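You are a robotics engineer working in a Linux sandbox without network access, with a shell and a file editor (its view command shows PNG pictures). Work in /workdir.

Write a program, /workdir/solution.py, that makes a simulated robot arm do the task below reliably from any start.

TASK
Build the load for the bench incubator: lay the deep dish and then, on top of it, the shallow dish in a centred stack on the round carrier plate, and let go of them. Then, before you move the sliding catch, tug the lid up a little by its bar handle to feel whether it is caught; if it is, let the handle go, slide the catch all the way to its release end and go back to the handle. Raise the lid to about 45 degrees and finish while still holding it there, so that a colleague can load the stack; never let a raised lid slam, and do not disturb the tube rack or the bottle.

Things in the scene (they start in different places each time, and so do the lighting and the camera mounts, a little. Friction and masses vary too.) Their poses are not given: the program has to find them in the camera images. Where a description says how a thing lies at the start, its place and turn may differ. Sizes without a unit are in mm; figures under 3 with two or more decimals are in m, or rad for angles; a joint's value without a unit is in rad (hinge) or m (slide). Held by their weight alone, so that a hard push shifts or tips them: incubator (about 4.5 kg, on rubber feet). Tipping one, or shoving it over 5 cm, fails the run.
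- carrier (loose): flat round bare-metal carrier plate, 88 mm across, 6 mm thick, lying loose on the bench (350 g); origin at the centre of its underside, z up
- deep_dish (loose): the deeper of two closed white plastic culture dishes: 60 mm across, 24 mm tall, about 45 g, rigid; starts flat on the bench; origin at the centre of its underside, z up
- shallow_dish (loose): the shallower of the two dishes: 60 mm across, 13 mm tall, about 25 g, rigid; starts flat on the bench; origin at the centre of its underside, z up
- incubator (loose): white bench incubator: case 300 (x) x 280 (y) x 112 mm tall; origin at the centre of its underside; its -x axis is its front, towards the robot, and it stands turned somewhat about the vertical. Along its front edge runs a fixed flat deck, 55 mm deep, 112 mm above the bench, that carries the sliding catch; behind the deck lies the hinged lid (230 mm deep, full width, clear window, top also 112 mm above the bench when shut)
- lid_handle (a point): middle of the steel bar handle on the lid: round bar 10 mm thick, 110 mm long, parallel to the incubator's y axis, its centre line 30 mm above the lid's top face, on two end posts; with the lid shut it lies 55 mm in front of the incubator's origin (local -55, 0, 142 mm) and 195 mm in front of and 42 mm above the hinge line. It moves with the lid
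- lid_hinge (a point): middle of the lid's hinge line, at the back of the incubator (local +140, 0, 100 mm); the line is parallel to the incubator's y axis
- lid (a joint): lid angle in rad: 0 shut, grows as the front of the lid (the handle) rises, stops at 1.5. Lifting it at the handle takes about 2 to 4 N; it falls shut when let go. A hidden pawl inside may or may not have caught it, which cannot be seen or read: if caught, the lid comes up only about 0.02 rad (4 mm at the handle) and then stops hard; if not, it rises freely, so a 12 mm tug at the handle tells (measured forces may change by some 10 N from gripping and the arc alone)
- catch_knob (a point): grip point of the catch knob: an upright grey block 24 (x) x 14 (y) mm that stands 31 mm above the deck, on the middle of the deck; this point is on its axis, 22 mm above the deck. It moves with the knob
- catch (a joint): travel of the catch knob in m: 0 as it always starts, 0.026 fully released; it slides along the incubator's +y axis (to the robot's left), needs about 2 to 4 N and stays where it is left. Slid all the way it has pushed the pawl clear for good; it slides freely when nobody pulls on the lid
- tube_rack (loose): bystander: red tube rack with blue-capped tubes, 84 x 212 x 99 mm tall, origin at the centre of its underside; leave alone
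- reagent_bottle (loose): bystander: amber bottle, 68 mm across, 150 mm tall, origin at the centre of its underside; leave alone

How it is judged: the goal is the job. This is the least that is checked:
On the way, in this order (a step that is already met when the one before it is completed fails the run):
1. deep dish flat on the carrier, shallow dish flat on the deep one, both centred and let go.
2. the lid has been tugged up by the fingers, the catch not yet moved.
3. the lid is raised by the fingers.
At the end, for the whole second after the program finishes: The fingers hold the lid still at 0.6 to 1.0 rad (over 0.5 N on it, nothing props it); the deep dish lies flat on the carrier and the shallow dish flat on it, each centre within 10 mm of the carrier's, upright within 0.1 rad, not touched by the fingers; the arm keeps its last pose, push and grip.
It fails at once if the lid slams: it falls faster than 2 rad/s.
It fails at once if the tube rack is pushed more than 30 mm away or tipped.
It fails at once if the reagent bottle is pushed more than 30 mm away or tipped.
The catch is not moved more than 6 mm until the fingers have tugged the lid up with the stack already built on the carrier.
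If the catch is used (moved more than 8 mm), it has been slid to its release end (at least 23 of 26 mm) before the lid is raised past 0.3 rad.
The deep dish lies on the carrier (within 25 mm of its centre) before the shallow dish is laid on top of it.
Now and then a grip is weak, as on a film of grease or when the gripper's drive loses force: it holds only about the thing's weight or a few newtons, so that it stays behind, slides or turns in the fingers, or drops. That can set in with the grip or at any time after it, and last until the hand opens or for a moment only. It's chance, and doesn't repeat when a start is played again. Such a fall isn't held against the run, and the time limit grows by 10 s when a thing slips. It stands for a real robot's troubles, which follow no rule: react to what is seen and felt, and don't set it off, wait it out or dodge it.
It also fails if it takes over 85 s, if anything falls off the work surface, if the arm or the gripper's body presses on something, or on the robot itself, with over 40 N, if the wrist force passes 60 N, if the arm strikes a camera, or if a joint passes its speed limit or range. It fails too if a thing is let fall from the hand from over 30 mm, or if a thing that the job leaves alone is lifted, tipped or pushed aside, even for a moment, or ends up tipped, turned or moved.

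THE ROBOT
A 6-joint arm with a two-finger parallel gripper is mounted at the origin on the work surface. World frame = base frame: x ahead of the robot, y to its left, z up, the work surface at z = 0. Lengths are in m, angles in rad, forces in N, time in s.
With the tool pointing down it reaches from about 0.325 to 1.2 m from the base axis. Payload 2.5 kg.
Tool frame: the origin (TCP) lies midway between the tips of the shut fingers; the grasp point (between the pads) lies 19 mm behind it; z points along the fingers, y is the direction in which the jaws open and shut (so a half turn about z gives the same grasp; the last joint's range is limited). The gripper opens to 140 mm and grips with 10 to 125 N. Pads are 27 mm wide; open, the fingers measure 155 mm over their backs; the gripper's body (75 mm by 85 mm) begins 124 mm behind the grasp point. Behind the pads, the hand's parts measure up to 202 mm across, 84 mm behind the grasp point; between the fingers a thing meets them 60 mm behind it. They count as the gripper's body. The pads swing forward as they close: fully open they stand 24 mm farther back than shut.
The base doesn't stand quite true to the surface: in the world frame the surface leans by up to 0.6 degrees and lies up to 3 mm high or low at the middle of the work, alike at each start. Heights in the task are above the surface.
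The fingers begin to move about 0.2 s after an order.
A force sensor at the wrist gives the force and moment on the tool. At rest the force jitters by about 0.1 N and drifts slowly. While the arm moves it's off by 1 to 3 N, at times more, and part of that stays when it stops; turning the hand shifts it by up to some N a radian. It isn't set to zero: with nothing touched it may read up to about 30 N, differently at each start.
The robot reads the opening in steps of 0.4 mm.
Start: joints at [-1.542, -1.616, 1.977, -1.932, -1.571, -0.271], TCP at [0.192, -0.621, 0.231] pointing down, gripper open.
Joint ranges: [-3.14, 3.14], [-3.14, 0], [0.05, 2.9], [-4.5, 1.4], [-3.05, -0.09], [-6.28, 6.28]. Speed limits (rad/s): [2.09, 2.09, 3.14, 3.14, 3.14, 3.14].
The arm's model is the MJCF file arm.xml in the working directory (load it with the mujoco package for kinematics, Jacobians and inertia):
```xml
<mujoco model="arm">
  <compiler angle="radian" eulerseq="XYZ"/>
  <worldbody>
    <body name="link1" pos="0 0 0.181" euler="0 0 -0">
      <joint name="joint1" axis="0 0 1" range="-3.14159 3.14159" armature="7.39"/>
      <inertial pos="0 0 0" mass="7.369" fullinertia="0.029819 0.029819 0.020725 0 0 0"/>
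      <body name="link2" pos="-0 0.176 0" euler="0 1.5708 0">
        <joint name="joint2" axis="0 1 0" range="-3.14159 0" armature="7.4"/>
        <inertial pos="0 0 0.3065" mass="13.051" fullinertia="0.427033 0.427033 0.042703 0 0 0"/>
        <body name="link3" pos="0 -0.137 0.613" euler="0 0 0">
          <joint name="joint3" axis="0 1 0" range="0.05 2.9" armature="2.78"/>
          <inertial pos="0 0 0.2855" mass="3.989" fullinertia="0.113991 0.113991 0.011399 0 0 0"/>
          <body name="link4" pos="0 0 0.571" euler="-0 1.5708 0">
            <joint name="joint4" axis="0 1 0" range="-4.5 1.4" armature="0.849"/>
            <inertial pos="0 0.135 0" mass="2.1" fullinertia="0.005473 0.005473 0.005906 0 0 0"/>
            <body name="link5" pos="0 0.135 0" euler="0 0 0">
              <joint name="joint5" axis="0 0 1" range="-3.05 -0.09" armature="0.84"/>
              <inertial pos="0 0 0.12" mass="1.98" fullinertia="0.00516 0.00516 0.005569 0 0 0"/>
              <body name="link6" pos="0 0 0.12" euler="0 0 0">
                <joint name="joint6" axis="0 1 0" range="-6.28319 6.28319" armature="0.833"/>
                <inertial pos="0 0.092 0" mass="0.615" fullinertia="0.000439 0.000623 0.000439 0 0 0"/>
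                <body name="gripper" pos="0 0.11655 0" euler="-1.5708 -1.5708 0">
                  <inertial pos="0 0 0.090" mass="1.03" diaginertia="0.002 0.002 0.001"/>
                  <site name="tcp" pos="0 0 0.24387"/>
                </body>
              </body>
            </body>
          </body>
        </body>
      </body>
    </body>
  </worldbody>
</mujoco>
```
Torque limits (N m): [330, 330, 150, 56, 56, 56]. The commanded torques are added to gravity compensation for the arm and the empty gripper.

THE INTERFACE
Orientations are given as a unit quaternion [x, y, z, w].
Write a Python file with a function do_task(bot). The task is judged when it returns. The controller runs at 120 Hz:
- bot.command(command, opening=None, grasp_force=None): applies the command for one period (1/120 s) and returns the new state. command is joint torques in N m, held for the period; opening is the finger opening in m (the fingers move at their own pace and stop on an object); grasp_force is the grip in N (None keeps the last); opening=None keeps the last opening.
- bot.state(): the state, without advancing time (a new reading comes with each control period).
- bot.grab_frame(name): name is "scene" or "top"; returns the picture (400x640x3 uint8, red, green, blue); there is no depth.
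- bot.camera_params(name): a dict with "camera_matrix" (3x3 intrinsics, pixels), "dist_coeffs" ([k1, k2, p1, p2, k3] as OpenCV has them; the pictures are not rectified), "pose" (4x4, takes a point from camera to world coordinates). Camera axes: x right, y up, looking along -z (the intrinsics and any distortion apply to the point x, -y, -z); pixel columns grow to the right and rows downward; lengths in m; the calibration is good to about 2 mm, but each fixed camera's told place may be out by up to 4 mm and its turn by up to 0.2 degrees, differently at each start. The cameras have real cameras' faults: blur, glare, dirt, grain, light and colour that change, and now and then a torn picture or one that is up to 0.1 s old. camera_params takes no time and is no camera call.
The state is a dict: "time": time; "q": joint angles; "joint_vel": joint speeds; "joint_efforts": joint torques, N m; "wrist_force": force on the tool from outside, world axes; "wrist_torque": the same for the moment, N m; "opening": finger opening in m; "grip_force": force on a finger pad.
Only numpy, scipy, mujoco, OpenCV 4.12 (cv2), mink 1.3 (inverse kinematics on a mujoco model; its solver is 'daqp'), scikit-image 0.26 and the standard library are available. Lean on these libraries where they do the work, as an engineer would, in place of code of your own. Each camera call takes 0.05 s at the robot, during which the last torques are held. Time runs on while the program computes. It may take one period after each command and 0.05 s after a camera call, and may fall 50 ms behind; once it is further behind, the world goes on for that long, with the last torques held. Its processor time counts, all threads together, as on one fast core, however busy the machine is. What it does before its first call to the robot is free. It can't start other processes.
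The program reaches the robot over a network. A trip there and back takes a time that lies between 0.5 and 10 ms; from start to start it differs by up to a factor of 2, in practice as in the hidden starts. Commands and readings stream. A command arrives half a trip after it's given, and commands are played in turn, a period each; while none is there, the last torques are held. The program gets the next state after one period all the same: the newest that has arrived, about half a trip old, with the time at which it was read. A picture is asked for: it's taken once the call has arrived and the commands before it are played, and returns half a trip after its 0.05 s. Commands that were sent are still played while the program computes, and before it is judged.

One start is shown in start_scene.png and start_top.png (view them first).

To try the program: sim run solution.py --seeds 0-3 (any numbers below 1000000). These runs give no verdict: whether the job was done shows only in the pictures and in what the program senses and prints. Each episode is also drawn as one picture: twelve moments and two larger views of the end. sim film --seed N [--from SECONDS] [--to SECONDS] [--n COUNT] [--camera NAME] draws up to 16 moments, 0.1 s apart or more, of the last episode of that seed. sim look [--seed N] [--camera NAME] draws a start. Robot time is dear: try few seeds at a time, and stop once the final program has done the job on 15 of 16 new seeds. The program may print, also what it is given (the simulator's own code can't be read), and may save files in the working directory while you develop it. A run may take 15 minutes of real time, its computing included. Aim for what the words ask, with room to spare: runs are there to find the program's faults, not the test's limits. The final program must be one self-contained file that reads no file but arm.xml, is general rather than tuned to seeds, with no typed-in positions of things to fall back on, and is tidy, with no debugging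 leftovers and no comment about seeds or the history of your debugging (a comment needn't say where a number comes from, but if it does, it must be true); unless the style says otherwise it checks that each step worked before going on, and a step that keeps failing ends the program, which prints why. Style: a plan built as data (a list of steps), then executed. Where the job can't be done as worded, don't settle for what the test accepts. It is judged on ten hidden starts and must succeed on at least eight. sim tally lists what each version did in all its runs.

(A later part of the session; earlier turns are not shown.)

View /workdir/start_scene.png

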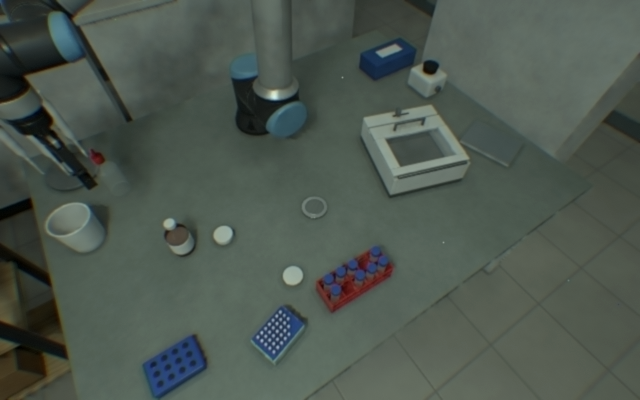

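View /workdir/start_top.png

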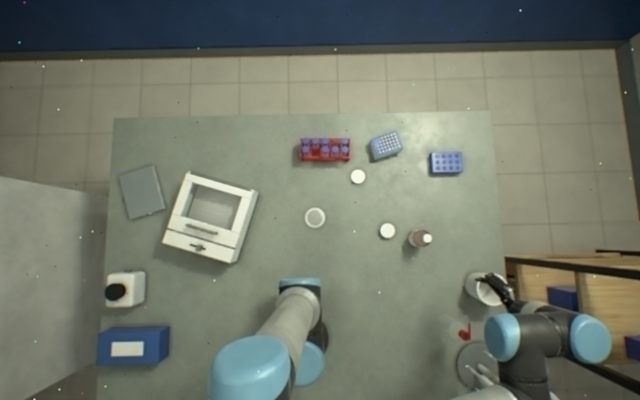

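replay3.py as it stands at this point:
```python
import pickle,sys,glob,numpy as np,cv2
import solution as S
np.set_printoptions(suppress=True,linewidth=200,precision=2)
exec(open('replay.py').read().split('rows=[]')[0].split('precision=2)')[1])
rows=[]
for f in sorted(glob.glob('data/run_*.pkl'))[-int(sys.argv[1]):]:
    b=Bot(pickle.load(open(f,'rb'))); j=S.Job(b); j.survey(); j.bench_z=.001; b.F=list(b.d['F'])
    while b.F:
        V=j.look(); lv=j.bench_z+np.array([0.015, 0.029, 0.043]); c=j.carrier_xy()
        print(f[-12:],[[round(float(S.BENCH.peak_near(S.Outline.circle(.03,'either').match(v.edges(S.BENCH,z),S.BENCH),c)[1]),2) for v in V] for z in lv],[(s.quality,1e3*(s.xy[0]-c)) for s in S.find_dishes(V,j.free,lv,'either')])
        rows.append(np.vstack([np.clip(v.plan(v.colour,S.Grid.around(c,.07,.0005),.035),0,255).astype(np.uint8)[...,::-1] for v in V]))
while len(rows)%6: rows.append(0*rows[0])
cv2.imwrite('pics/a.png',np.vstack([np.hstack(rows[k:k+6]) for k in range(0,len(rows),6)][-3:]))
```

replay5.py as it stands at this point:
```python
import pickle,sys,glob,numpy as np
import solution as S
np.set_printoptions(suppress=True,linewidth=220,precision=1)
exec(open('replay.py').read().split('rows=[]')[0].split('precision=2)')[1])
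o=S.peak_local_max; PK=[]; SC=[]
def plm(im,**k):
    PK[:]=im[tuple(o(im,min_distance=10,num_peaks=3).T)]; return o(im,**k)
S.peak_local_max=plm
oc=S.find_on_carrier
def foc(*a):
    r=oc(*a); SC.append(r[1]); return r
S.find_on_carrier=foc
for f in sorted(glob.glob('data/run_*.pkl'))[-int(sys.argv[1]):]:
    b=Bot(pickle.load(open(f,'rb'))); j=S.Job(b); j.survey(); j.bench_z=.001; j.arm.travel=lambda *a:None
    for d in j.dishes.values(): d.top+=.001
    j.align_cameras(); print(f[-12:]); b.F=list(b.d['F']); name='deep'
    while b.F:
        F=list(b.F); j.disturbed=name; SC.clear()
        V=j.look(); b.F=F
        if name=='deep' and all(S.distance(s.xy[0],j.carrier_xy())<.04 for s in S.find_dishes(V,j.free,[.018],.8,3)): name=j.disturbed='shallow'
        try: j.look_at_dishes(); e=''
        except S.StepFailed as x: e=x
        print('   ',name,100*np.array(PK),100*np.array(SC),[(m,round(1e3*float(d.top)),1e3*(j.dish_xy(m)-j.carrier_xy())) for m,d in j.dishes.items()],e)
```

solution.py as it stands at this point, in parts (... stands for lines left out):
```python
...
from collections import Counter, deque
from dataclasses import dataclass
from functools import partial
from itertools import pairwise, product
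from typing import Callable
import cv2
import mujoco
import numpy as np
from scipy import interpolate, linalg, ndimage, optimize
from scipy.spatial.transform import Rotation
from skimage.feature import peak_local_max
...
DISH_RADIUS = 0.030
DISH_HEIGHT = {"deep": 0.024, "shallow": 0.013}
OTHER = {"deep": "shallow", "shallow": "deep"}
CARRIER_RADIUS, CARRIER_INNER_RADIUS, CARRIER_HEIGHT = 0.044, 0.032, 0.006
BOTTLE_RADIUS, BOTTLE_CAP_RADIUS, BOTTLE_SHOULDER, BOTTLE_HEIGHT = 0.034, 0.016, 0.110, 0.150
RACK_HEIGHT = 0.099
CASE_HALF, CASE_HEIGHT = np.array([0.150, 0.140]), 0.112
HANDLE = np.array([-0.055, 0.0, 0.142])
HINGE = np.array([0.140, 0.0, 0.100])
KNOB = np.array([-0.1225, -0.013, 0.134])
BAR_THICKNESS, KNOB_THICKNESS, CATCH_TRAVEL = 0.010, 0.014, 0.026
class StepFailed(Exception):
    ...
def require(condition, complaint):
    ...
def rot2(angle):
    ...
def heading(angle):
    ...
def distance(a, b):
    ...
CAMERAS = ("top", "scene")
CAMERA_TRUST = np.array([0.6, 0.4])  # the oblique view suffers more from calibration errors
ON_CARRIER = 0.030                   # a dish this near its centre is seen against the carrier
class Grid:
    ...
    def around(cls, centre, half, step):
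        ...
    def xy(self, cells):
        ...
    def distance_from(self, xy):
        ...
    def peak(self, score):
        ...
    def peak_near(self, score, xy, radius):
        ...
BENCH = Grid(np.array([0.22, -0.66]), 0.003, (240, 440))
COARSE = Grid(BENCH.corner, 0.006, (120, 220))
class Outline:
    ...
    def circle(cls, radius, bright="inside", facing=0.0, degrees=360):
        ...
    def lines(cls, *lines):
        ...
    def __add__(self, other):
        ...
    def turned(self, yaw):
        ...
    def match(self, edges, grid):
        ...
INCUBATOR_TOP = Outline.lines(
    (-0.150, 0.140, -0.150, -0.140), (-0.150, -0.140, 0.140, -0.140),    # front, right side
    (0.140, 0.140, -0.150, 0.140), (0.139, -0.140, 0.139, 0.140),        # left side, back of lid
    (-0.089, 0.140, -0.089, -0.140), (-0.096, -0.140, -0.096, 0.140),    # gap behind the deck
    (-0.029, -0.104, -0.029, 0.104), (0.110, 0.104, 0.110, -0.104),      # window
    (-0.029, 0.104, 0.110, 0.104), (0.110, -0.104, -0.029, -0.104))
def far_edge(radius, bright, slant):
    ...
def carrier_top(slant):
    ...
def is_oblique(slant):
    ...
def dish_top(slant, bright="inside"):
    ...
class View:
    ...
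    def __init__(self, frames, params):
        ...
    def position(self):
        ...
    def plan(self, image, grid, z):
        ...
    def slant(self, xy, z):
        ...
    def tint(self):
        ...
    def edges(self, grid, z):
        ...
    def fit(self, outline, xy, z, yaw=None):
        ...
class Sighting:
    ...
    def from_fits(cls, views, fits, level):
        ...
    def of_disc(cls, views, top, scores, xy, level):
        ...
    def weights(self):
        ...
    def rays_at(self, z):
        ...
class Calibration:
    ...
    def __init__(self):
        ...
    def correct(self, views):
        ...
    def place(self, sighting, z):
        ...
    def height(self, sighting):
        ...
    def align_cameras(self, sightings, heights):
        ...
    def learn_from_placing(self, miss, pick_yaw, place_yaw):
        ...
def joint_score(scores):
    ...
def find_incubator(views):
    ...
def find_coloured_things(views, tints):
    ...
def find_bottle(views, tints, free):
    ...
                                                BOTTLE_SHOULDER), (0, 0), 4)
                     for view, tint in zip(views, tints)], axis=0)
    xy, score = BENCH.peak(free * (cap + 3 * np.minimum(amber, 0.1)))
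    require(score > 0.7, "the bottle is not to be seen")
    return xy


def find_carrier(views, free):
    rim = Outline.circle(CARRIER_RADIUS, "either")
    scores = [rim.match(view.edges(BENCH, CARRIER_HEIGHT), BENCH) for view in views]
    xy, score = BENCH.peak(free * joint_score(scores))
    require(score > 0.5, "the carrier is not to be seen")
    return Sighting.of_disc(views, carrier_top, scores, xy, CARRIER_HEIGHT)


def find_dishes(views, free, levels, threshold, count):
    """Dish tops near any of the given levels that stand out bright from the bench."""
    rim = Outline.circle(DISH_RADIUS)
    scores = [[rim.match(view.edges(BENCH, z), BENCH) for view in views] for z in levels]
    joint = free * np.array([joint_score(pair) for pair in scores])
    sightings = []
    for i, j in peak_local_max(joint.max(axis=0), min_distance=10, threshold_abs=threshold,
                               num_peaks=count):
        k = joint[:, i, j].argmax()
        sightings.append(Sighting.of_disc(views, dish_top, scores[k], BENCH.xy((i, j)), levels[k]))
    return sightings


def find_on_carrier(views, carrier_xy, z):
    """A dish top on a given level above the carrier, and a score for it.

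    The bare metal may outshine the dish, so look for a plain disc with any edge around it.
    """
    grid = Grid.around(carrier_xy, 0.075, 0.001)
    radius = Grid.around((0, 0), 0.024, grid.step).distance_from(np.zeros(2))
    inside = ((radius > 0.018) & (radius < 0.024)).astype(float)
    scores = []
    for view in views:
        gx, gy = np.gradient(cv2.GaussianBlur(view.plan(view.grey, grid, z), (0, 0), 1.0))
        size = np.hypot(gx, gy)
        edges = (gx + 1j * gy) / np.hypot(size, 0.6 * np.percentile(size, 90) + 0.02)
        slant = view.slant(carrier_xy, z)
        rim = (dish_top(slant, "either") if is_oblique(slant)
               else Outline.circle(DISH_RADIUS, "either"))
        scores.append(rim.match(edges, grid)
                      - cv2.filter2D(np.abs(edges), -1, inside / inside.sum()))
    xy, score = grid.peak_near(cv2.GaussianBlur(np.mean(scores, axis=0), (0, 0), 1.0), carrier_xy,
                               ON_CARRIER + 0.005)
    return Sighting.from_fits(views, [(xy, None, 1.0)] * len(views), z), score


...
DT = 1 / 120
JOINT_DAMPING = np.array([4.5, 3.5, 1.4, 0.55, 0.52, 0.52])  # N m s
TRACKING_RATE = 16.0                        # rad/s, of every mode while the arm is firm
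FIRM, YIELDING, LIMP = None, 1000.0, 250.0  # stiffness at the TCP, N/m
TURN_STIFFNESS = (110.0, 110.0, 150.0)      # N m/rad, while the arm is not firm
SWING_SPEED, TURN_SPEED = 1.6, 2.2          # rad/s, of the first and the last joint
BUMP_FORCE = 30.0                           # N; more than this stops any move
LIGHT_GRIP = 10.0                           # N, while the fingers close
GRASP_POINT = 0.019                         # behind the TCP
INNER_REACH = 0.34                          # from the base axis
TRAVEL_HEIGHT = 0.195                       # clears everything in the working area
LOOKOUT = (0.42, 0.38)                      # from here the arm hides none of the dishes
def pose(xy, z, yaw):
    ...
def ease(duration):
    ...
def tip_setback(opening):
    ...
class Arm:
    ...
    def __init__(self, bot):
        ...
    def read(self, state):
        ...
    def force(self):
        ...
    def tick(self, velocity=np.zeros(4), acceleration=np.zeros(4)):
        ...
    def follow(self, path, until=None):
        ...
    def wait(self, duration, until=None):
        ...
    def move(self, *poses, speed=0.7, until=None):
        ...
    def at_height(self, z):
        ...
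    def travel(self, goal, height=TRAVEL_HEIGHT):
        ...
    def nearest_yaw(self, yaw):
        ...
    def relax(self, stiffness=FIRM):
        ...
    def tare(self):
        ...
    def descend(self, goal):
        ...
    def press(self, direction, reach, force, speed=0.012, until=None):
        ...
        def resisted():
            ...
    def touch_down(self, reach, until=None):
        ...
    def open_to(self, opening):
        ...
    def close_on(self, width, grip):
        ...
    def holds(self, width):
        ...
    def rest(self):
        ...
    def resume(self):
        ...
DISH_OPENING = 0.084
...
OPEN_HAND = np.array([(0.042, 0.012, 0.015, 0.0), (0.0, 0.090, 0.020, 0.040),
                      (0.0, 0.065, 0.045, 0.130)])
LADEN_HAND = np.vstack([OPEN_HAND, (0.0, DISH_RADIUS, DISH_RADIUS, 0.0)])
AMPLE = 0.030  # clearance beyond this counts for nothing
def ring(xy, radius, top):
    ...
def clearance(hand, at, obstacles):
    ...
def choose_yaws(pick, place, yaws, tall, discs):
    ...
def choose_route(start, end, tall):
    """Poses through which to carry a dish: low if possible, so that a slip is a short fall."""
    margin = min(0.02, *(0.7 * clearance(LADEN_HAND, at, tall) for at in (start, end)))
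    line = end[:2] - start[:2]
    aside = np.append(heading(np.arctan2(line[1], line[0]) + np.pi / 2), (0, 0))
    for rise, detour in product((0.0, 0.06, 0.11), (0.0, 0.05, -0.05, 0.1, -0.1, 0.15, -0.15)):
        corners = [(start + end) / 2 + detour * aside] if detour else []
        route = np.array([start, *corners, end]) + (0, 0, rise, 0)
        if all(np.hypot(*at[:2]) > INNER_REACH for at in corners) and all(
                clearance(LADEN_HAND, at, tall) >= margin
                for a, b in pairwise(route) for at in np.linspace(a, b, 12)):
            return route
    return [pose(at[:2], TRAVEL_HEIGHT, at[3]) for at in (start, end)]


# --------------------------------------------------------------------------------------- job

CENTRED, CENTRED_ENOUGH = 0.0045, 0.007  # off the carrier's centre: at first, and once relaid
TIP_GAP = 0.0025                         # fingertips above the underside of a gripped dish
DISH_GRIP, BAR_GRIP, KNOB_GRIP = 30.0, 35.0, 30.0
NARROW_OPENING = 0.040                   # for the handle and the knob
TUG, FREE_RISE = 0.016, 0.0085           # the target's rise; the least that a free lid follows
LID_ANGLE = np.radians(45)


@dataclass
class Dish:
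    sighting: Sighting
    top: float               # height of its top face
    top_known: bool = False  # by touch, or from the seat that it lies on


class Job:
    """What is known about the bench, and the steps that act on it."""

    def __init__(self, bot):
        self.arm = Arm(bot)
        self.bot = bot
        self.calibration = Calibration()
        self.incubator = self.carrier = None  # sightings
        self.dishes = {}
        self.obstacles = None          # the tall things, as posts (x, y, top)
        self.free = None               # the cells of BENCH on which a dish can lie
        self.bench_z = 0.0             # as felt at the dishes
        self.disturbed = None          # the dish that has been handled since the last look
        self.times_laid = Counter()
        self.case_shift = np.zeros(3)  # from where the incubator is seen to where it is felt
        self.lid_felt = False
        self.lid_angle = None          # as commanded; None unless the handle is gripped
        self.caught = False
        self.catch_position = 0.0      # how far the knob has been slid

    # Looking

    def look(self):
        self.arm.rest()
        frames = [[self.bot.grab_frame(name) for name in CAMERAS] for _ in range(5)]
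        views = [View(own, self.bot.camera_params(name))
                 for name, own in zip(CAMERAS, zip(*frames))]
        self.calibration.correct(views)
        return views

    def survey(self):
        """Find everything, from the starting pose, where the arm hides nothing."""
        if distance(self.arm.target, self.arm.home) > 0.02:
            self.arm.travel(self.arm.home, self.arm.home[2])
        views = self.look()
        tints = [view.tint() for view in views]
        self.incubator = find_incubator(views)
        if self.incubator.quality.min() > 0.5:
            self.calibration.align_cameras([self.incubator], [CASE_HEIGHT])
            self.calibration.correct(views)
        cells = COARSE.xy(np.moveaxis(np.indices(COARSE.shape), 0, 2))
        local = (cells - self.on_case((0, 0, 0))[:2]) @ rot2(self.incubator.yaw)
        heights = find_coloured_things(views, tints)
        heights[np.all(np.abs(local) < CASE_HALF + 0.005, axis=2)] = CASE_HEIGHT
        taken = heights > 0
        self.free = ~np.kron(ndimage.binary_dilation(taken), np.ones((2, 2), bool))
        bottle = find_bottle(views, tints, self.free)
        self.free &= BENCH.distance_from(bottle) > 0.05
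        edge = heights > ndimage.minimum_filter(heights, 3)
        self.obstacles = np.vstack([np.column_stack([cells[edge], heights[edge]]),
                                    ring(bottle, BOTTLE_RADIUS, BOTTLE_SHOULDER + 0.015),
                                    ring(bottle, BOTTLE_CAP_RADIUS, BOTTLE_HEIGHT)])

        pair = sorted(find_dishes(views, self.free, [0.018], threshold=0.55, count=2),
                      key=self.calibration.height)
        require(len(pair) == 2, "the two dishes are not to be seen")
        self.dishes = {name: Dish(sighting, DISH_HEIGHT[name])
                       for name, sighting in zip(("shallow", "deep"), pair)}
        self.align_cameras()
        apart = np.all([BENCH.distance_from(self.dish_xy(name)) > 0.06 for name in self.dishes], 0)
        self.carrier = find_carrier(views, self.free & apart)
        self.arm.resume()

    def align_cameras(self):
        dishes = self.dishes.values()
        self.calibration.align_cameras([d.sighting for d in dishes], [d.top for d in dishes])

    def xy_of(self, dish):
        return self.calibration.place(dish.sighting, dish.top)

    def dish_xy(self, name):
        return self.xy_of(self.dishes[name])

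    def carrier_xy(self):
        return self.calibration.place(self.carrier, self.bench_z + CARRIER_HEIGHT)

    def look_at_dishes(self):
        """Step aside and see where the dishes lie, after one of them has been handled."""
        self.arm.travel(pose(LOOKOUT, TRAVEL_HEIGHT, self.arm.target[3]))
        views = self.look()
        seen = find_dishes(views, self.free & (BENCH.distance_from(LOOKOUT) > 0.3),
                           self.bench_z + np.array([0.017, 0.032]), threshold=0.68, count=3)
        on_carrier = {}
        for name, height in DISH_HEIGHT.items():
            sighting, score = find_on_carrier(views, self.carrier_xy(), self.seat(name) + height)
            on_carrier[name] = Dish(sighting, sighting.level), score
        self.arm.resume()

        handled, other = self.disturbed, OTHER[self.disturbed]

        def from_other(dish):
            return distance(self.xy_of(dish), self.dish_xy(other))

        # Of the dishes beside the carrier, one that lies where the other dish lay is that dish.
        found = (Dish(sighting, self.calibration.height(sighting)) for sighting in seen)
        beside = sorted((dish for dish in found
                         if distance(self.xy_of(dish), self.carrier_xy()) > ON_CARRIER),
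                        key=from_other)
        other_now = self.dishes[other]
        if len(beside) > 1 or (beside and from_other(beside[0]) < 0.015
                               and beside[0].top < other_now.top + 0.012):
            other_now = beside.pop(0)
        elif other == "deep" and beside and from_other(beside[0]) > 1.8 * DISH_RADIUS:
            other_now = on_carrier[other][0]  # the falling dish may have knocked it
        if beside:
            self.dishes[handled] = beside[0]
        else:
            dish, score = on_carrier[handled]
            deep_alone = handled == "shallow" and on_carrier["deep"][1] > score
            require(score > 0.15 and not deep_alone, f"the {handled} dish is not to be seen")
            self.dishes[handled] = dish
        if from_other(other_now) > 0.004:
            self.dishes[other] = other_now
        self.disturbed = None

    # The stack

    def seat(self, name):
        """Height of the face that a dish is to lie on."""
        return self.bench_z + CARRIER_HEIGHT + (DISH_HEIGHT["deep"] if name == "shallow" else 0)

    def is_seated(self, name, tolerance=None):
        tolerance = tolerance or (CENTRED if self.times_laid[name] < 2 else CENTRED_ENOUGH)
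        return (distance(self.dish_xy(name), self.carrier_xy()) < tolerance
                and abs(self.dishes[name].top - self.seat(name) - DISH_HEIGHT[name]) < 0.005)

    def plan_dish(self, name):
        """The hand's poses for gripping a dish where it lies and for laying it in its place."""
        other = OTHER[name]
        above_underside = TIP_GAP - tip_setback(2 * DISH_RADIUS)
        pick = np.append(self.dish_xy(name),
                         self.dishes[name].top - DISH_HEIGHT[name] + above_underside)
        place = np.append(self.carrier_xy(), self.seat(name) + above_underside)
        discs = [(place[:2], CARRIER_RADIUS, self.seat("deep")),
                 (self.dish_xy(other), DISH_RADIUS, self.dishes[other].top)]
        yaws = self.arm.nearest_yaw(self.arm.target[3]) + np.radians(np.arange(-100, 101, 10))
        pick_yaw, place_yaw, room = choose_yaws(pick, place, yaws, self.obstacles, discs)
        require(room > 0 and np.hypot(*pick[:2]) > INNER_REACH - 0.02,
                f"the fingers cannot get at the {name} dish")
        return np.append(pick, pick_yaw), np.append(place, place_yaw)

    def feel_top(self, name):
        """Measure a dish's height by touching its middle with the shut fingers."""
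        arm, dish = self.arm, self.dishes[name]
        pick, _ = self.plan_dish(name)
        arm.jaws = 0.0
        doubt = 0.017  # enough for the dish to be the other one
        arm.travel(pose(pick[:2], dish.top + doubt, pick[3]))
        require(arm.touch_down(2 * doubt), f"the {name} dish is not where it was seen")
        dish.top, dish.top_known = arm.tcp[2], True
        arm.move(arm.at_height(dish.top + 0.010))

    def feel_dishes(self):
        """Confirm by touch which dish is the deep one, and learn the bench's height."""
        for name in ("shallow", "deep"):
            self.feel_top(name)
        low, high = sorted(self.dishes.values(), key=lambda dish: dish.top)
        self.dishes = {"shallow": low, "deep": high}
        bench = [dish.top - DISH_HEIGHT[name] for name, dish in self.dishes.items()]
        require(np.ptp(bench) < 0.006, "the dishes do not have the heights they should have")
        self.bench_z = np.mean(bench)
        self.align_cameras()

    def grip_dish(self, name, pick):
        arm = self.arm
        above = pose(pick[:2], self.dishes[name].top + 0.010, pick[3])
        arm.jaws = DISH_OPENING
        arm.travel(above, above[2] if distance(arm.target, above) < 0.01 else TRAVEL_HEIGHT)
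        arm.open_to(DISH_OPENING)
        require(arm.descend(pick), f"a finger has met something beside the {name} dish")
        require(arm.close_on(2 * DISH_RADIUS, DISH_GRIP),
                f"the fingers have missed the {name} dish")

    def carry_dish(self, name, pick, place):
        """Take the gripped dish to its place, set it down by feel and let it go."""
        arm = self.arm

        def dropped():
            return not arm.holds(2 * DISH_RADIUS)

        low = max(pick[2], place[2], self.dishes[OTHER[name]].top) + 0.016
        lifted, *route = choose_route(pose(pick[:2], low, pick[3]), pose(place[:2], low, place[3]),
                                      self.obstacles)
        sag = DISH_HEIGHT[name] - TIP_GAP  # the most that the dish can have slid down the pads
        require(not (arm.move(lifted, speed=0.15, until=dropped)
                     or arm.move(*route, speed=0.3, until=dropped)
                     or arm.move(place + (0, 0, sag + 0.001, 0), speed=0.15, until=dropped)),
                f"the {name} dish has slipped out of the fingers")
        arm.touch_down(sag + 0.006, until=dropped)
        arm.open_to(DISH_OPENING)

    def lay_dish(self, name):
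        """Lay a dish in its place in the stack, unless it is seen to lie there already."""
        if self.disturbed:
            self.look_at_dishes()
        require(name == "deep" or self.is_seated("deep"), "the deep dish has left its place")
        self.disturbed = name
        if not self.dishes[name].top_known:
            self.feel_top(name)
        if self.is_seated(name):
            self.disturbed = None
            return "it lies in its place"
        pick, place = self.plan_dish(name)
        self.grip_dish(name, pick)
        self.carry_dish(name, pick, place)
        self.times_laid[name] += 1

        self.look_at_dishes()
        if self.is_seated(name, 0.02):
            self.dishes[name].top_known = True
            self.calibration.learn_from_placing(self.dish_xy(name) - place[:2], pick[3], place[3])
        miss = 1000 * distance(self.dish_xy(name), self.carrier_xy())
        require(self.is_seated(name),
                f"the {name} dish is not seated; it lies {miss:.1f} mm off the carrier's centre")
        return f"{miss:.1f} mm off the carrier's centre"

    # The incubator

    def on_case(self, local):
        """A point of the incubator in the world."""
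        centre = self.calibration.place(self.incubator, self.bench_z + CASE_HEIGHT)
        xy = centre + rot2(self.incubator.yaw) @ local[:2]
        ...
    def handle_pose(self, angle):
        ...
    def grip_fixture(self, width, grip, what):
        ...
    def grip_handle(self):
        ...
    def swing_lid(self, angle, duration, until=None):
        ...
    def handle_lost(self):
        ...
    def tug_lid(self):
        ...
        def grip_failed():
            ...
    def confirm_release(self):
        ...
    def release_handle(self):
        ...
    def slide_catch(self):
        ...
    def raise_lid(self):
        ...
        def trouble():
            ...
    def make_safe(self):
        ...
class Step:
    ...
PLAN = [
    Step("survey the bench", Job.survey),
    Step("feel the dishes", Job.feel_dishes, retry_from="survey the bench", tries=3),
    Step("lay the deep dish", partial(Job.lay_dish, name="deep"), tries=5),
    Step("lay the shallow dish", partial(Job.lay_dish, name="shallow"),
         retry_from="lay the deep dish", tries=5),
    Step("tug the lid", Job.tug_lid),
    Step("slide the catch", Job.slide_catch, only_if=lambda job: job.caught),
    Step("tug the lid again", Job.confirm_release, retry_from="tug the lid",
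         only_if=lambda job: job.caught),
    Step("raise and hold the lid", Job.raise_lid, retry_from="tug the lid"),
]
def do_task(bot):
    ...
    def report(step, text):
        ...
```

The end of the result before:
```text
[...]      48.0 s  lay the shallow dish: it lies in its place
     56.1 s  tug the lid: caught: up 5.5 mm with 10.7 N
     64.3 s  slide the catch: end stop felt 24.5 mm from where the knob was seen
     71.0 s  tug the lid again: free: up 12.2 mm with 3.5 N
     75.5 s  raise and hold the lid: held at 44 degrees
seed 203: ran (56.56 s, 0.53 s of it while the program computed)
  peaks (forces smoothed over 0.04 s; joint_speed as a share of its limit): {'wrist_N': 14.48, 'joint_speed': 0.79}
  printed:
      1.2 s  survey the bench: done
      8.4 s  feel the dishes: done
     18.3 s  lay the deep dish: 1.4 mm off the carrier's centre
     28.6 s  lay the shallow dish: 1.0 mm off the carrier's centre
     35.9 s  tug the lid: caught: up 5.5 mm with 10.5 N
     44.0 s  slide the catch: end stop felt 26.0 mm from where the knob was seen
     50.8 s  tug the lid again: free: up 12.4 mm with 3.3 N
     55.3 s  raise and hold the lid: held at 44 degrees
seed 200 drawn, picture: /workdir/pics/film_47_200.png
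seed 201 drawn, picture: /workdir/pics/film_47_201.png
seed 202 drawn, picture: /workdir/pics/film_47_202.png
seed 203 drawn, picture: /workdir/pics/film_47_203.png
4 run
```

```bash
cd /workdir; (cat solution.py logwrap.py; cat <<'E'
del PLAN[4:]
for _s in PLAN: _s.tries=1
_l=Job.look_at_dishes
def _l2(j):
    try: _l(j)
    finally:
        if j.times_laid['shallow']: j.look(); j.look(); j.arm.resume()
Job.look_at_dishes=_l2
E
) > dev.py; cp pics/film_47_202.png pics/keep202.png; sim run dev.py --seeds 202 | grep -v peaks; python replay5.py 1 | sed 's/array//g'; python replay3.py 1 2>/dev/null; cat > crops.py <<'E'
import pickle,sys,glob,numpy as np,cv2
import solution as S
exec(open('replay.py').read().split('rows=[]')[0].split('precision=2)')[1])
rows=[]
for f in sorted(glob.glob('data/run_*.pkl'))[-int(sys.argv[1]):]:
    b=Bot(pickle.load(open(f,'rb'))); j=S.Job(b); j.survey(); j.bench_z=.001; b.F=list(b.d['F']); print(j.carrier.quality,1e3*np.subtract(*(j.carrier.rays_at(.007)+j.calibration.offset))); k=0
    while b.F:
        V=j.look(); c=j.carrier_xy(); z=[.007,.031,.044][min(k,2)]; k+=1; col=[]
        for v in V:
            im=np.clip(v.plan(v.colour,S.Grid.around(c,.07,.0005),z),0,255).astype(np.uint8)[...,::-1].copy()
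            for a in np.linspace(0,6.28,20): cv2.circle(im,(int(140.5+60*np.cos(a)),int(140.5+60*np.sin(a))),1,(0,0,255),-1)
            col.append(im)
        rows.append(np.vstack(col))
while len(rows)%6: rows.append(0*rows[0])
cv2.imwrite('pics/a.png',np.vstack([np.hstack(rows[k:k+6]) for k in range(0,len(rows),6)][-3:]))
E
python crops.py 1
```

View /workdir/pics/a.png

View /workdir/pics/keep202.png

```text
seed 202: ran (33.78 s, 0.72 s of it while the program computed)
  printed:
      1.2 s  survey the bench: done
      8.4 s  feel the dishes: done
     19.1 s  lay the deep dish: 2.0 mm off the carrier's centre
     32.4 s  lay the shallow dish: 4.2 mm off the carrier's centre
    /workdir/data/run_1799215817045127852.pkl bench 1.3 case_shift [0. 0. 0.] offset [[-1.4, 3.2], [-2.4, 3.3]]
seed 202 drawn, picture: /workdir/pics/film_48_202.png
1 run
45127852.pkl
    deep [98.6 98.2 36.7] [21.5  5. ] [('shallow', 14, ([ -89.3, -171.1])), ('deep', 26, ([  -5.3, -239. ]))] 
    deep [97.9 68.5 39.1] [24.1 32.5] [('shallow', 14, ([ -89.3, -171.1])), ('deep', 31, ([ 0., -2.]))] 
    shallow [74.2 36.  35.6] [24.8 36.5] [('shallow', 44, ([ 3., -3.])), ('deep', 31, ([ 0., -2.]))] 
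    shallow [74.1 35.7 34.5] [24.5 36.5] [('shallow', 44, ([ 3., -3.])), ('deep', 31, ([ 0., -2.]))] 
    shallow [73.7 37.7 36.8] [24.5 35.7] [('shallow', 44, ([ 3., -3.])), ('deep', 31, ([ 0., -2.]))] 
[0.89166667 0.725     ] [-1.28246787  2.18624217]
```

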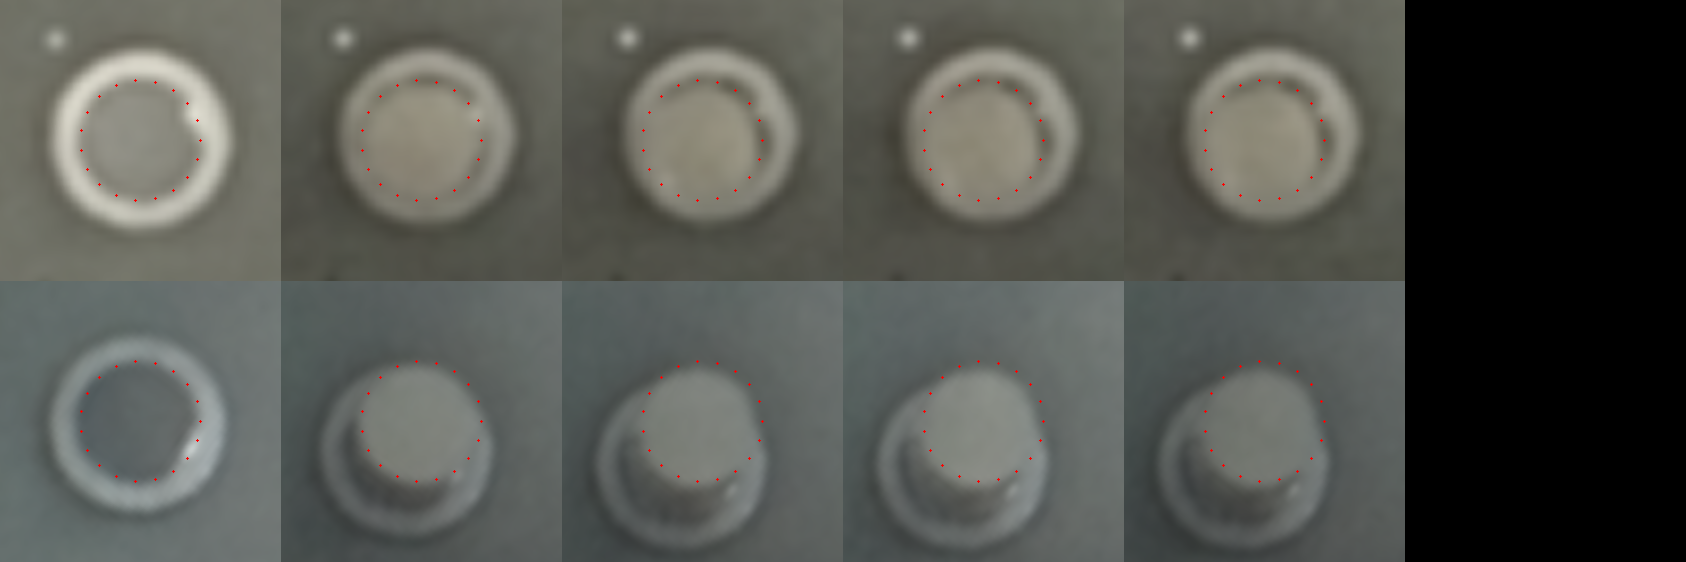

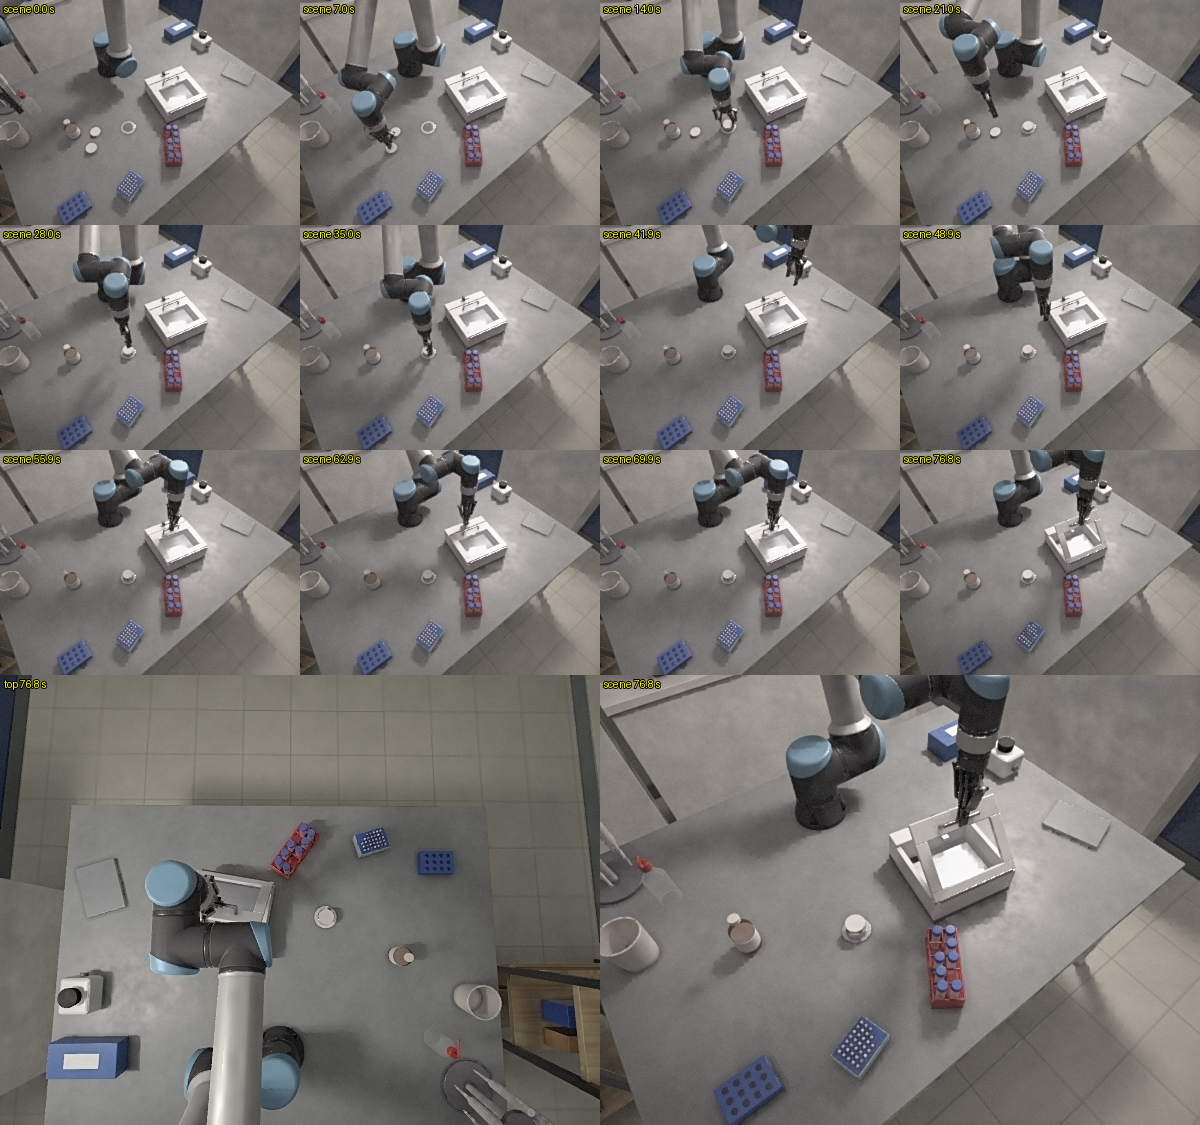

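```bash
cd /workdir; python - <<'E'
s=open('solution.py').read()
def rep(a,b,n=1):
    global s
    assert s.count(a)==n,(a,s.count(a))
    s=s.replace(a,b)
def between(a,b,new):
    global s
    i=s.index(a); j=s.index(b,i); s=s[:i]+new+s[j:]
between("def find_carrier","def find_dishes",'''def find_carrier(views, free):
    edges = [view.edges(BENCH, CARRIER_HEIGHT) for view in views]
    rim = Outline.circle(CARRIER_RADIUS, "either")
    xy, score = BENCH.peak(free * joint_score([rim.match(own, BENCH) for own in edges]))
    require(score > 0.5, "the carrier is not to be seen")
    rings = rim + Outline.circle(CARRIER_INNER_RADIUS, "outside")
    return Sighting.of_disc(views, carrier_top, [rings.match(own, BENCH) for own in edges], xy,
                            CARRIER_HEIGHT)


''')
rep('''    """A dish top on a given level above the carrier, and a score for it.
''','''    """The likeliest place of a dish top on a given level above the carrier.
''')
between("    xy, score = grid.peak_near(cv2.Gauss","\n\n# ------",'''    score = cv2.GaussianBlur(np.mean(scores, axis=0), (0, 0), 1.0)
    score -= 0.15 * (grid.distance_from(carrier_xy) / ON_CARRIER) ** 2  # far off is less likely
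    xy, _ = grid.peak_near(score, carrier_xy, ON_CARRIER + 0.005)
    return Sighting.from_fits(views, [(xy, None, 1.0)] * len(views), z)
''')
between("        on_carrier = {}\n","        self.arm.resume()",'''        tops = {name: self.seat(name) + height for name, height in DISH_HEIGHT.items()}
        on_carrier = {name: Dish(find_on_carrier(views, self.carrier_xy(), top), top)
                      for name, top in tops.items()}
''')
rep("on_carrier[other][0]","on_carrier[other]")
between("        if beside:\n            self.dishes[handled]","        if from_other(other_now)",'''        self.dishes[handled] = beside[0] if beside else on_carrier[handled]
''')
rep('''        """Step aside and see where the dishes lie, after one of them has been handled."""''',
'''        """Step aside and see where the dishes lie, after one of them has been handled.

        One that is not seen on the bench is taken to be on the carrier, until touch confirms it.
        """''')
rep('''        """Take the gripped dish to its place, set it down by feel and let it go."""''','''        """Take the gripped dish to its place and let it go.  Returns True if its seat was felt."""''')
rep('''        arm.touch_down(sag + 0.006, until=dropped)
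        arm.open_to(DISH_OPENING)
''','''        felt = arm.touch_down(sag + 0.006, until=dropped)
        felt = felt and not dropped() and abs(arm.tcp[2] - place[2]) < 0.004
        arm.open_to(DISH_OPENING)
        return felt
''')
between("        self.carry_dish(name, pick, place)\n","    # The incubator",'''        seat_felt = self.carry_dish(name, pick, place)
        self.times_laid[name] += 1

        self.look_at_dishes()
        if self.is_seated(name, 0.02):
            self.calibration.learn_from_placing(self.dish_xy(name) - place[:2], pick[3], place[3])
            self.dishes[name].top_known = seat_felt
        if self.is_seated(name) and not seat_felt:
            self.disturbed = name
            self.feel_top(name)
            self.disturbed = None
        miss = 1000 * distance(self.dish_xy(name), self.carrier_xy())
        require(self.is_seated(name),
                f"the {name} dish is not seated; it lies {miss:.1f} mm off the carrier's centre")
        return f"{miss:.1f} mm off the carrier's centre"

''')
rep('''        tolerance = tolerance or (CENTRED if self.times_laid[name] < 2 else CENTRED_ENOUGH)
''','''        relaid = max(self.times_laid.values(), default=0) > 1
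        tolerance = tolerance or (CENTRED_ENOUGH if relaid else CENTRED)
''')
rep("off the carrier's centre: at first, and once relaid","off the carrier's centre: before and after any relaying")
open('solution.py','w').write(s)
E
sed -i 's/; SC.append(r\[1\])//' replay5.py; python replay5.py 20 | sed 's/array//g' | awk '/pkl/{print;next}{sub(/\[[^]]*\] \[\]/,""); print}' | cut -c1-130 | tail -42;  python off.py 0 24 | grep -v route | cut -c1-52 | paste - - -; awk 'length>100{print FILENAME": "FNR}' solution.py; sed -n '/def look_at_dishes/,/def plan_dish/p;/def carry_dish/,/# The incub/p' solution.py
```

```text
    shallow  [('shallow', 44, ([ 1., -1.])), ('deep', 31, ([ 1., -1.]))] 
27441213.pkl
    deep  [('shallow', 14, ([ 136.4, -121.1])), ('deep', 26, ([ 110. , -263.2]))] 
    deep  [('shallow', 14, ([ 136.4, -121.1])), ('deep', 31, ([ 3., -2.]))] 
    deep  [('shallow', 14, ([ 136.4, -121.1])), ('deep', 31, ([0., 0.]))] 
    shallow  [('shallow', 44, ([0., 0.])), ('deep', 31, ([0., 0.]))] 
    shallow  [('shallow', 44, ([0., 0.])), ('deep', 31, ([0., 0.]))] 
88271745.pkl
    deep  [('shallow', 14, ([ -25. , -135.2])), ('deep', 25, ([-114.5,  -88.2]))] 
    deep  [('shallow', 14, ([ -25. , -135.2])), ('deep', 31, ([-2.,  3.]))] 
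    shallow  [('shallow', 44, ([ 2., -4.])), ('deep', 31, ([-2.,  3.]))] 
    shallow  [('shallow', 44, ([1., 1.])), ('deep', 31, ([-2.,  3.]))] 
58179945.pkl
    deep  [('shallow', 14, ([-103.8, -251.9])), ('deep', 25, ([  -6.7, -163.4]))] 
    deep  [('shallow', 14, ([-103.8, -251.9])), ('deep', 31, ([ -3., -13.]))] 
    deep  [('shallow', 14, ([-103.8, -251.9])), ('deep', 31, ([ 3., -2.]))] 
    shallow  [('shallow', 44, ([-10., -18.])), ('deep', 31, ([ 3., -2.]))] 
    shallow  [('shallow', 44, ([ 0., -0.])), ('deep', 31, ([ 3., -2.]))] 
07686362.pkl
    deep  [('shallow', 14, ([ -33.3, -267.4])), ('deep', 25, ([ 111.6, -226. ]))] 
    deep  [('shallow', 14, ([ -33.3, -267.4])), ('deep', 25, ([ 111.5, -227.4]))] 
    deep  [('shallow', 14, ([ -33.3, -267.4])), ('deep', 31, ([ 0., -1.]))] 
    shallow  [('shallow', 44, ([ 2., -1.])), ('deep', 31, ([ 0., -1.]))] 
45526903.pkl
    deep  [('shallow', 14, ([ -52.1, -147.7])), ('deep', 26, ([ 74.3, -85.4]))] 
    deep  [('shallow', 14, ([ -52.1, -147.7])), ('deep', 31, ([ 2., -1.]))] 
    shallow  [('shallow', 44, ([0., 0.])), ('deep', 31, ([ 2., -1.]))] 
46253327.pkl
    deep  [('shallow', 14, ([-145.4, -322.6])), ('deep', 25, ([-100.2, -184.8]))] 
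    deep  [('shallow', 14, ([-145.4, -322.6])), ('deep', 31, ([0., 0.]))] 
34543564.pkl
    deep  [('shallow', 14, ([113.1, -52.7])), ('deep', 25, ([ -66.1, -140.5]))] 
    deep  [('shallow', 14, ([113.1, -52.7])), ('deep', 31, ([ 2., -1.]))] 
    shallow  [('shallow', 44, ([-1., -1.])), ('deep', 31, ([ 2., -1.]))] 
    shallow  [('shallow', 44, ([-1., -1.])), ('deep', 31, ([ 2., -1.]))] 
    shallow  [('shallow', 44, ([-1., -1.])), ('deep', 31, ([ 2., -1.]))] 
45127852.pkl
    deep  [('shallow', 14, ([ -89.3, -171.1])), ('deep', 26, ([  -5.2, -239. ]))] 
    deep  [('shallow', 14, ([ -89.3, -171.1])), ('deep', 31, ([ 0., -2.]))] 
    shallow  [('shallow', 44, ([ 3., -3.])), ('deep', 31, ([ 0., -2.]))] 
    shallow  [('shallow', 44, ([ 3., -3.])), ('deep', 31, ([ 0., -2.]))] 
    shallow  [('shallow', 44, ([ 3., -3.])), ('deep', 31, ([ 0., -2.]))] 
0 t 0.63 0.004 car res [-0.2 -0.8] [0.892 0.883] inc	1 t 0.65 0.005 car res [ 0.4 -1. ] [0.9   0.808] inc	2 t 0.53 0.004 car res [2.3 0.6] [0.9   0.742] inc [
3 t 0.48 0.003 car res [-0.2  0. ] [0.742 0.733] inc	4 t 0.49 0.003 car res [ 0.6 -0.4] [0.717 0.825] inc	5 t 0.49 0.004 car res [ 0.7 -0.9] [0.9 0.9] inc [0.
6 t 0.59 0.011 car res [-1.4 -0. ] [0.8  0.85] inc [	7 t 0.49 0.003 car res [-0. -1.] [0.842 0.875] inc [	8 t 0.50 0.004 car res [-0.4  0.5] [0.925 0.65 ] inc
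9 t 0.54 0.003 car res [ 1.3 -0.4] [0.725 0.933] inc	10 t 0.51 0.005 car res [ 1.6 -1.4] [0.858 0.725] in	11 t 0.53 0.006 car res [ 1.4 -0.2] [0.56  0.778] in
12 t 0.54 0.004 car res [0.7 0.7] [0.858 0.875] inc 	13 t 0.54 0.003 car res [0.9 0.5] [0.85  0.825] inc 	14 t 0.58 0.004 car res [ 3.7 -1.1] [0.942 0.633] in
15 t 0.55 0.006 car res [ 0.3 -0.3] [0.9   0.883] in	16 t 0.57 0.004 car res [0.5 0.2] [0.825 0.892] inc 	17 t 0.55 0.004 car res [-0.3  0.8] [0.858 0.792] in
18 t 0.57 0.004 car res [-0.3 -0. ] [0.875 0.933] in	19 t 0.57 0.004 car res [-0.6 -1. ] [0.892 0.775] in	20 t 0.57 0.004 car res [-0.   1.7] [0.867 0.833] in
21 t 0.57 0.006 car res [ 1.2 -0.5] [0.867 0.725] in	22 t 0.57 0.004 car res [ 0.2 -0.2] [0.75  0.908] in	23 t 0.52 0.004 car res [ 0.7 -0.1] [0.975 0.792] in
    def look_at_dishes(self):
        """Step aside and see where the dishes lie, after one of them has been handled.

        One that is not seen on the bench is taken to be on the carrier, until touch confirms it.
        """
        self.arm.travel(pose(LOOKOUT, TRAVEL_HEIGHT, self.arm.target[3]))
        views = self.look()
        seen = find_dishes(views, self.free & (BENCH.distance_from(LOOKOUT) > 0.3),
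                           self.bench_z + np.array([0.017, 0.032]), threshold=0.68, count=3)
        tops = {name: self.seat(name) + height for name, height in DISH_HEIGHT.items()}
        on_carrier = {name: Dish(find_on_carrier(views, self.carrier_xy(), top), top)
                      for name, top in tops.items()}
        self.arm.resume()

        handled, other = self.disturbed, OTHER[self.disturbed]

        def from_other(dish):
            return distance(self.xy_of(dish), self.dish_xy(other))

        # Of the dishes beside the carrier, one that lies where the other dish lay is that dish.
        found = (Dish(sighting, self.calibration.height(sighting)) for sighting in seen)
        beside = sorted((dish for dish in found
                         if distance(self.xy_of(dish), self.carrier_xy()) > ON_CARRIER),
                        key=from_other)
        other_now = self.dishes[other]
        if len(beside) > 1 or (beside and from_other(beside[0]) < 0.015
                               and beside[0].top < other_now.top + 0.012):
            other_now = beside.pop(0)
        elif other == "deep" and beside and from_other(beside[0]) > 1.8 * DISH_RADIUS:
            other_now = on_carrier[other]  # the falling dish may have knocked it
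        self.dishes[handled] = beside[0] if beside else on_carrier[handled]
        if from_other(other_now) > 0.004:
            self.dishes[other] = other_now
        self.disturbed = None

    # The stack

    def seat(self, name):
        """Height of the face that a dish is to lie on."""
        return self.bench_z + CARRIER_HEIGHT + (DISH_HEIGHT["deep"] if name == "shallow" else 0)

    def is_seated(self, name, tolerance=None):
        relaid = max(self.times_laid.values(), default=0) > 1
        tolerance = tolerance or (CENTRED_ENOUGH if relaid else CENTRED)
        return (distance(self.dish_xy(name), self.carrier_xy()) < tolerance
                and abs(self.dishes[name].top - self.seat(name) - DISH_HEIGHT[name]) < 0.005)

    def plan_dish(self, name):
    def carry_dish(self, name, pick, place):
        """Take the gripped dish to its place and let it go.  Returns True if its seat was felt."""
        arm = self.arm

        def dropped():
            return not arm.holds(2 * DISH_RADIUS)

        low = max(pick[2], place[2], self.dishes[OTHER[name]].top) + 0.016
        lifted, *route = choose_route(pose(pick[:2], low, pick[3]), pose(place[:2], low, place[3]),
                                      self.obstacles)
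        sag = DISH_HEIGHT[name] - TIP_GAP  # the most that the dish can have slid down the pads
        require(not (arm.move(lifted, speed=0.15, until=dropped)
                     or arm.move(*route, speed=0.3, until=dropped)
                     or arm.move(place + (0, 0, sag + 0.001, 0), speed=0.15, until=dropped)),
                f"the {name} dish has slipped out of the fingers")
        felt = arm.touch_down(sag + 0.006, until=dropped)
        felt = felt and not dropped() and abs(arm.tcp[2] - place[2]) < 0.004
        arm.open_to(DISH_OPENING)
        return felt

    def lay_dish(self, name):
        """Lay a dish in its place in the stack, unless it is seen to lie there already."""
        if self.disturbed:
            self.look_at_dishes()
        require(name == "deep" or self.is_seated("deep"), "the deep dish has left its place")
        self.disturbed = name
        if not self.dishes[name].top_known:
            self.feel_top(name)
        if self.is_seated(name):
            self.disturbed = None
            return "it lies in its place"
        pick, place = self.plan_dish(name)
        self.grip_dish(name, pick)
        seat_felt = self.carry_dish(name, pick, place)
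        self.times_laid[name] += 1

        self.look_at_dishes()
        if self.is_seated(name, 0.02):
            self.calibration.learn_from_placing(self.dish_xy(name) - place[:2], pick[3], place[3])
            self.dishes[name].top_known = seat_felt
        if self.is_seated(name) and not seat_felt:
            self.disturbed = name
            self.feel_top(name)
            self.disturbed = None
        miss = 1000 * distance(self.dish_xy(name), self.carrier_xy())
        require(self.is_seated(name),
                f"the {name} dish is not seated; it lies {miss:.1f} mm off the carrier's centre")
        return f"{miss:.1f} mm off the carrier's centre"

    # The incubator
```

```bash
cd /workdir; python - <<'E'
s=open('solution.py').read()
def between(a,b,new):
    global s
    i=s.index(a); j=s.index(b,i); s=s[:i]+new+s[j:]
between("        # Of the dishes beside","        self.disturbed = None\n\n    # The stack",'''        found = (Dish(sighting, self.calibration.height(sighting)) for sighting in seen)
        beside = [dish for dish in found
                  if distance(self.xy_of(dish), self.carrier_xy()) > ON_CARRIER]
        now = {handled: on_carrier[handled], other: self.dishes[other]}
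        if len(beside) > 1:
            now["shallow"], now["deep"] = sorted(beside[:2], key=lambda dish: dish.top)
        elif beside:
            dish = beside[0]
            is_other = from_other(dish) < 0.015 and dish.top < now[other].top + 0.012
            now[other if is_other else handled] = dish
            if handled == "shallow" and from_other(dish) > 1.8 * DISH_RADIUS:
                now["deep"] = on_carrier["deep"]  # the falling dish may have knocked it
        self.dishes[handled] = now[handled]
        if from_other(now[other]) > 0.004:
            self.dishes[other] = now[other]
''')
open('solution.py','w').write(s)
E
python replay5.py 20 | sed 's/array//g' | awk '/pkl/{next}{sub(/\[[^]]*\] \[\]/,""); print}' | cut -c1-130 | tail -22; sim run solution.py --seeds 300-303
```

```text
    deep  [('shallow', 14, ([-103.8, -251.9])), ('deep', 31, ([ 3., -2.]))] 
    shallow  [('shallow', 44, ([-10., -18.])), ('deep', 31, ([ 3., -2.]))] 
    shallow  [('shallow', 44, ([ 0., -0.])), ('deep', 31, ([ 3., -2.]))] 
    deep  [('shallow', 14, ([ -33.3, -267.4])), ('deep', 25, ([ 111.6, -226. ]))] 
    deep  [('shallow', 14, ([ -33.3, -267.4])), ('deep', 25, ([ 111.5, -227.4]))] 
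    deep  [('shallow', 14, ([ -33.3, -267.4])), ('deep', 31, ([ 0., -1.]))] 
    shallow  [('shallow', 44, ([ 2., -1.])), ('deep', 31, ([ 0., -1.]))] 
    deep  [('shallow', 14, ([ -52.1, -147.7])), ('deep', 26, ([ 74.3, -85.4]))] 
    deep  [('shallow', 14, ([ -52.1, -147.7])), ('deep', 31, ([ 2., -1.]))] 
    shallow  [('shallow', 44, ([0., 0.])), ('deep', 31, ([ 2., -1.]))] 
    deep  [('shallow', 14, ([-145.4, -322.6])), ('deep', 25, ([-100.2, -184.8]))] 
    deep  [('shallow', 14, ([-145.4, -322.6])), ('deep', 31, ([0., 0.]))] 
    deep  [('shallow', 14, ([113.1, -52.7])), ('deep', 25, ([ -66.1, -140.5]))] 
    deep  [('shallow', 14, ([113.1, -52.7])), ('deep', 31, ([ 2., -1.]))] 
    shallow  [('shallow', 44, ([-1., -1.])), ('deep', 31, ([ 2., -1.]))] 
    shallow  [('shallow', 44, ([-1., -1.])), ('deep', 31, ([ 2., -1.]))] 
    shallow  [('shallow', 44, ([-1., -1.])), ('deep', 31, ([ 2., -1.]))] 
    deep  [('shallow', 14, ([ -89.3, -171.1])), ('deep', 26, ([  -5.2, -239. ]))] 
    deep  [('shallow', 14, ([ -89.3, -171.1])), ('deep', 31, ([ 0., -2.]))] 
    shallow  [('shallow', 44, ([ 3., -3.])), ('deep', 31, ([ 0., -2.]))] 
    shallow  [('shallow', 44, ([ 3., -3.])), ('deep', 31, ([ 0., -2.]))] 
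    shallow  [('shallow', 44, ([ 3., -3.])), ('deep', 31, ([ 0., -2.]))] 
seed 300: ran (43.13 s, 0.55 s of it while the program computed)
  peaks (forces smoothed over 0.04 s; joint_speed as a share of its limit): {'wrist_N': 10.52, 'joint_speed': 0.79}
  printed:
      1.2 s  survey the bench: done
      8.3 s  feel the dishes: done
     18.2 s  lay the deep dish: 0.0 mm off the carrier's centre
     30.1 s  lay the shallow dish: 0.0 mm off the carrier's centre
     37.3 s  tug the lid: free: up 12.6 mm with 3.5 N
     41.8 s  raise and hold the lid: held at 44 degrees
seed 301: ran (54.55 s, 0.72 s of it while the program computed)
  peaks (forces smoothed over 0.04 s; joint_speed as a share of its limit): {'wrist_N': 9.41, 'joint_speed': 0.81}
  printed:
      1.3 s  survey the bench: done
      9.1 s  feel the dishes: done
     18.8 s  lay the deep dish: failed, the deep dish is not seated; it lies 5.7 mm off the carrier's centre
     29.8 s  lay the deep dish: 0.0 mm off the carrier's centre
     41.2 s  lay the shallow dish: 0.0 mm off the carrier's centre
     48.8 s  tug the lid: free: up 12.9 mm with 3.3 N
     53.2 s  raise and hold the lid: held at 44 degrees
seed 302: ran (60.73 s, 0.62 s of it while the program computed)
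  peaks (forces smoothed over 0.04 s; joint_speed as a share of its limit): {'wrist_N': 14.04, 'joint_speed': 0.74}
  printed:
      1.3 s  survey the bench: done
      9.0 s  feel the dishes: done
     19.4 s  lay the deep dish: 3.6 mm off the carrier's centre
     32.2 s  lay the shallow dish: 3.2 mm off the carrier's centre
     40.0 s  tug the lid: caught: up 5.4 mm with 10.6 N
     48.2 s  slide the catch: end stop felt 28.4 mm from where the knob was seen
     54.9 s  tug the lid again: free: up 12.1 mm with 3.7 N
     59.4 s  raise and hold the lid: held at 44 degrees
seed 303: ran (43.89 s, 0.57 s of it while the program computed)
  peaks (forces smoothed over 0.04 s; joint_speed as a share of its limit): {'wrist_N': 10.4, 'joint_speed': 0.7}
  printed:
      1.2 s  survey the bench: done
      8.4 s  feel the dishes: done
     18.6 s  lay the deep dish: 3.0 mm off the carrier's centre
     31.0 s  lay the shallow dish: 0.0 mm off the carrier's centre
     38.1 s  tug the lid: free: up 12.5 mm with 3.8 N
     42.6 s  raise and hold the lid: held at 44 degrees
seed 300 drawn, picture: /workdir/pics/film_52_300.png
seed 301 drawn, picture: /workdir/pics/film_52_301.png
seed 302 drawn, picture: /workdir/pics/film_52_302.png
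seed 303 drawn, picture: /workdir/pics/film_52_303.png
4 run
```

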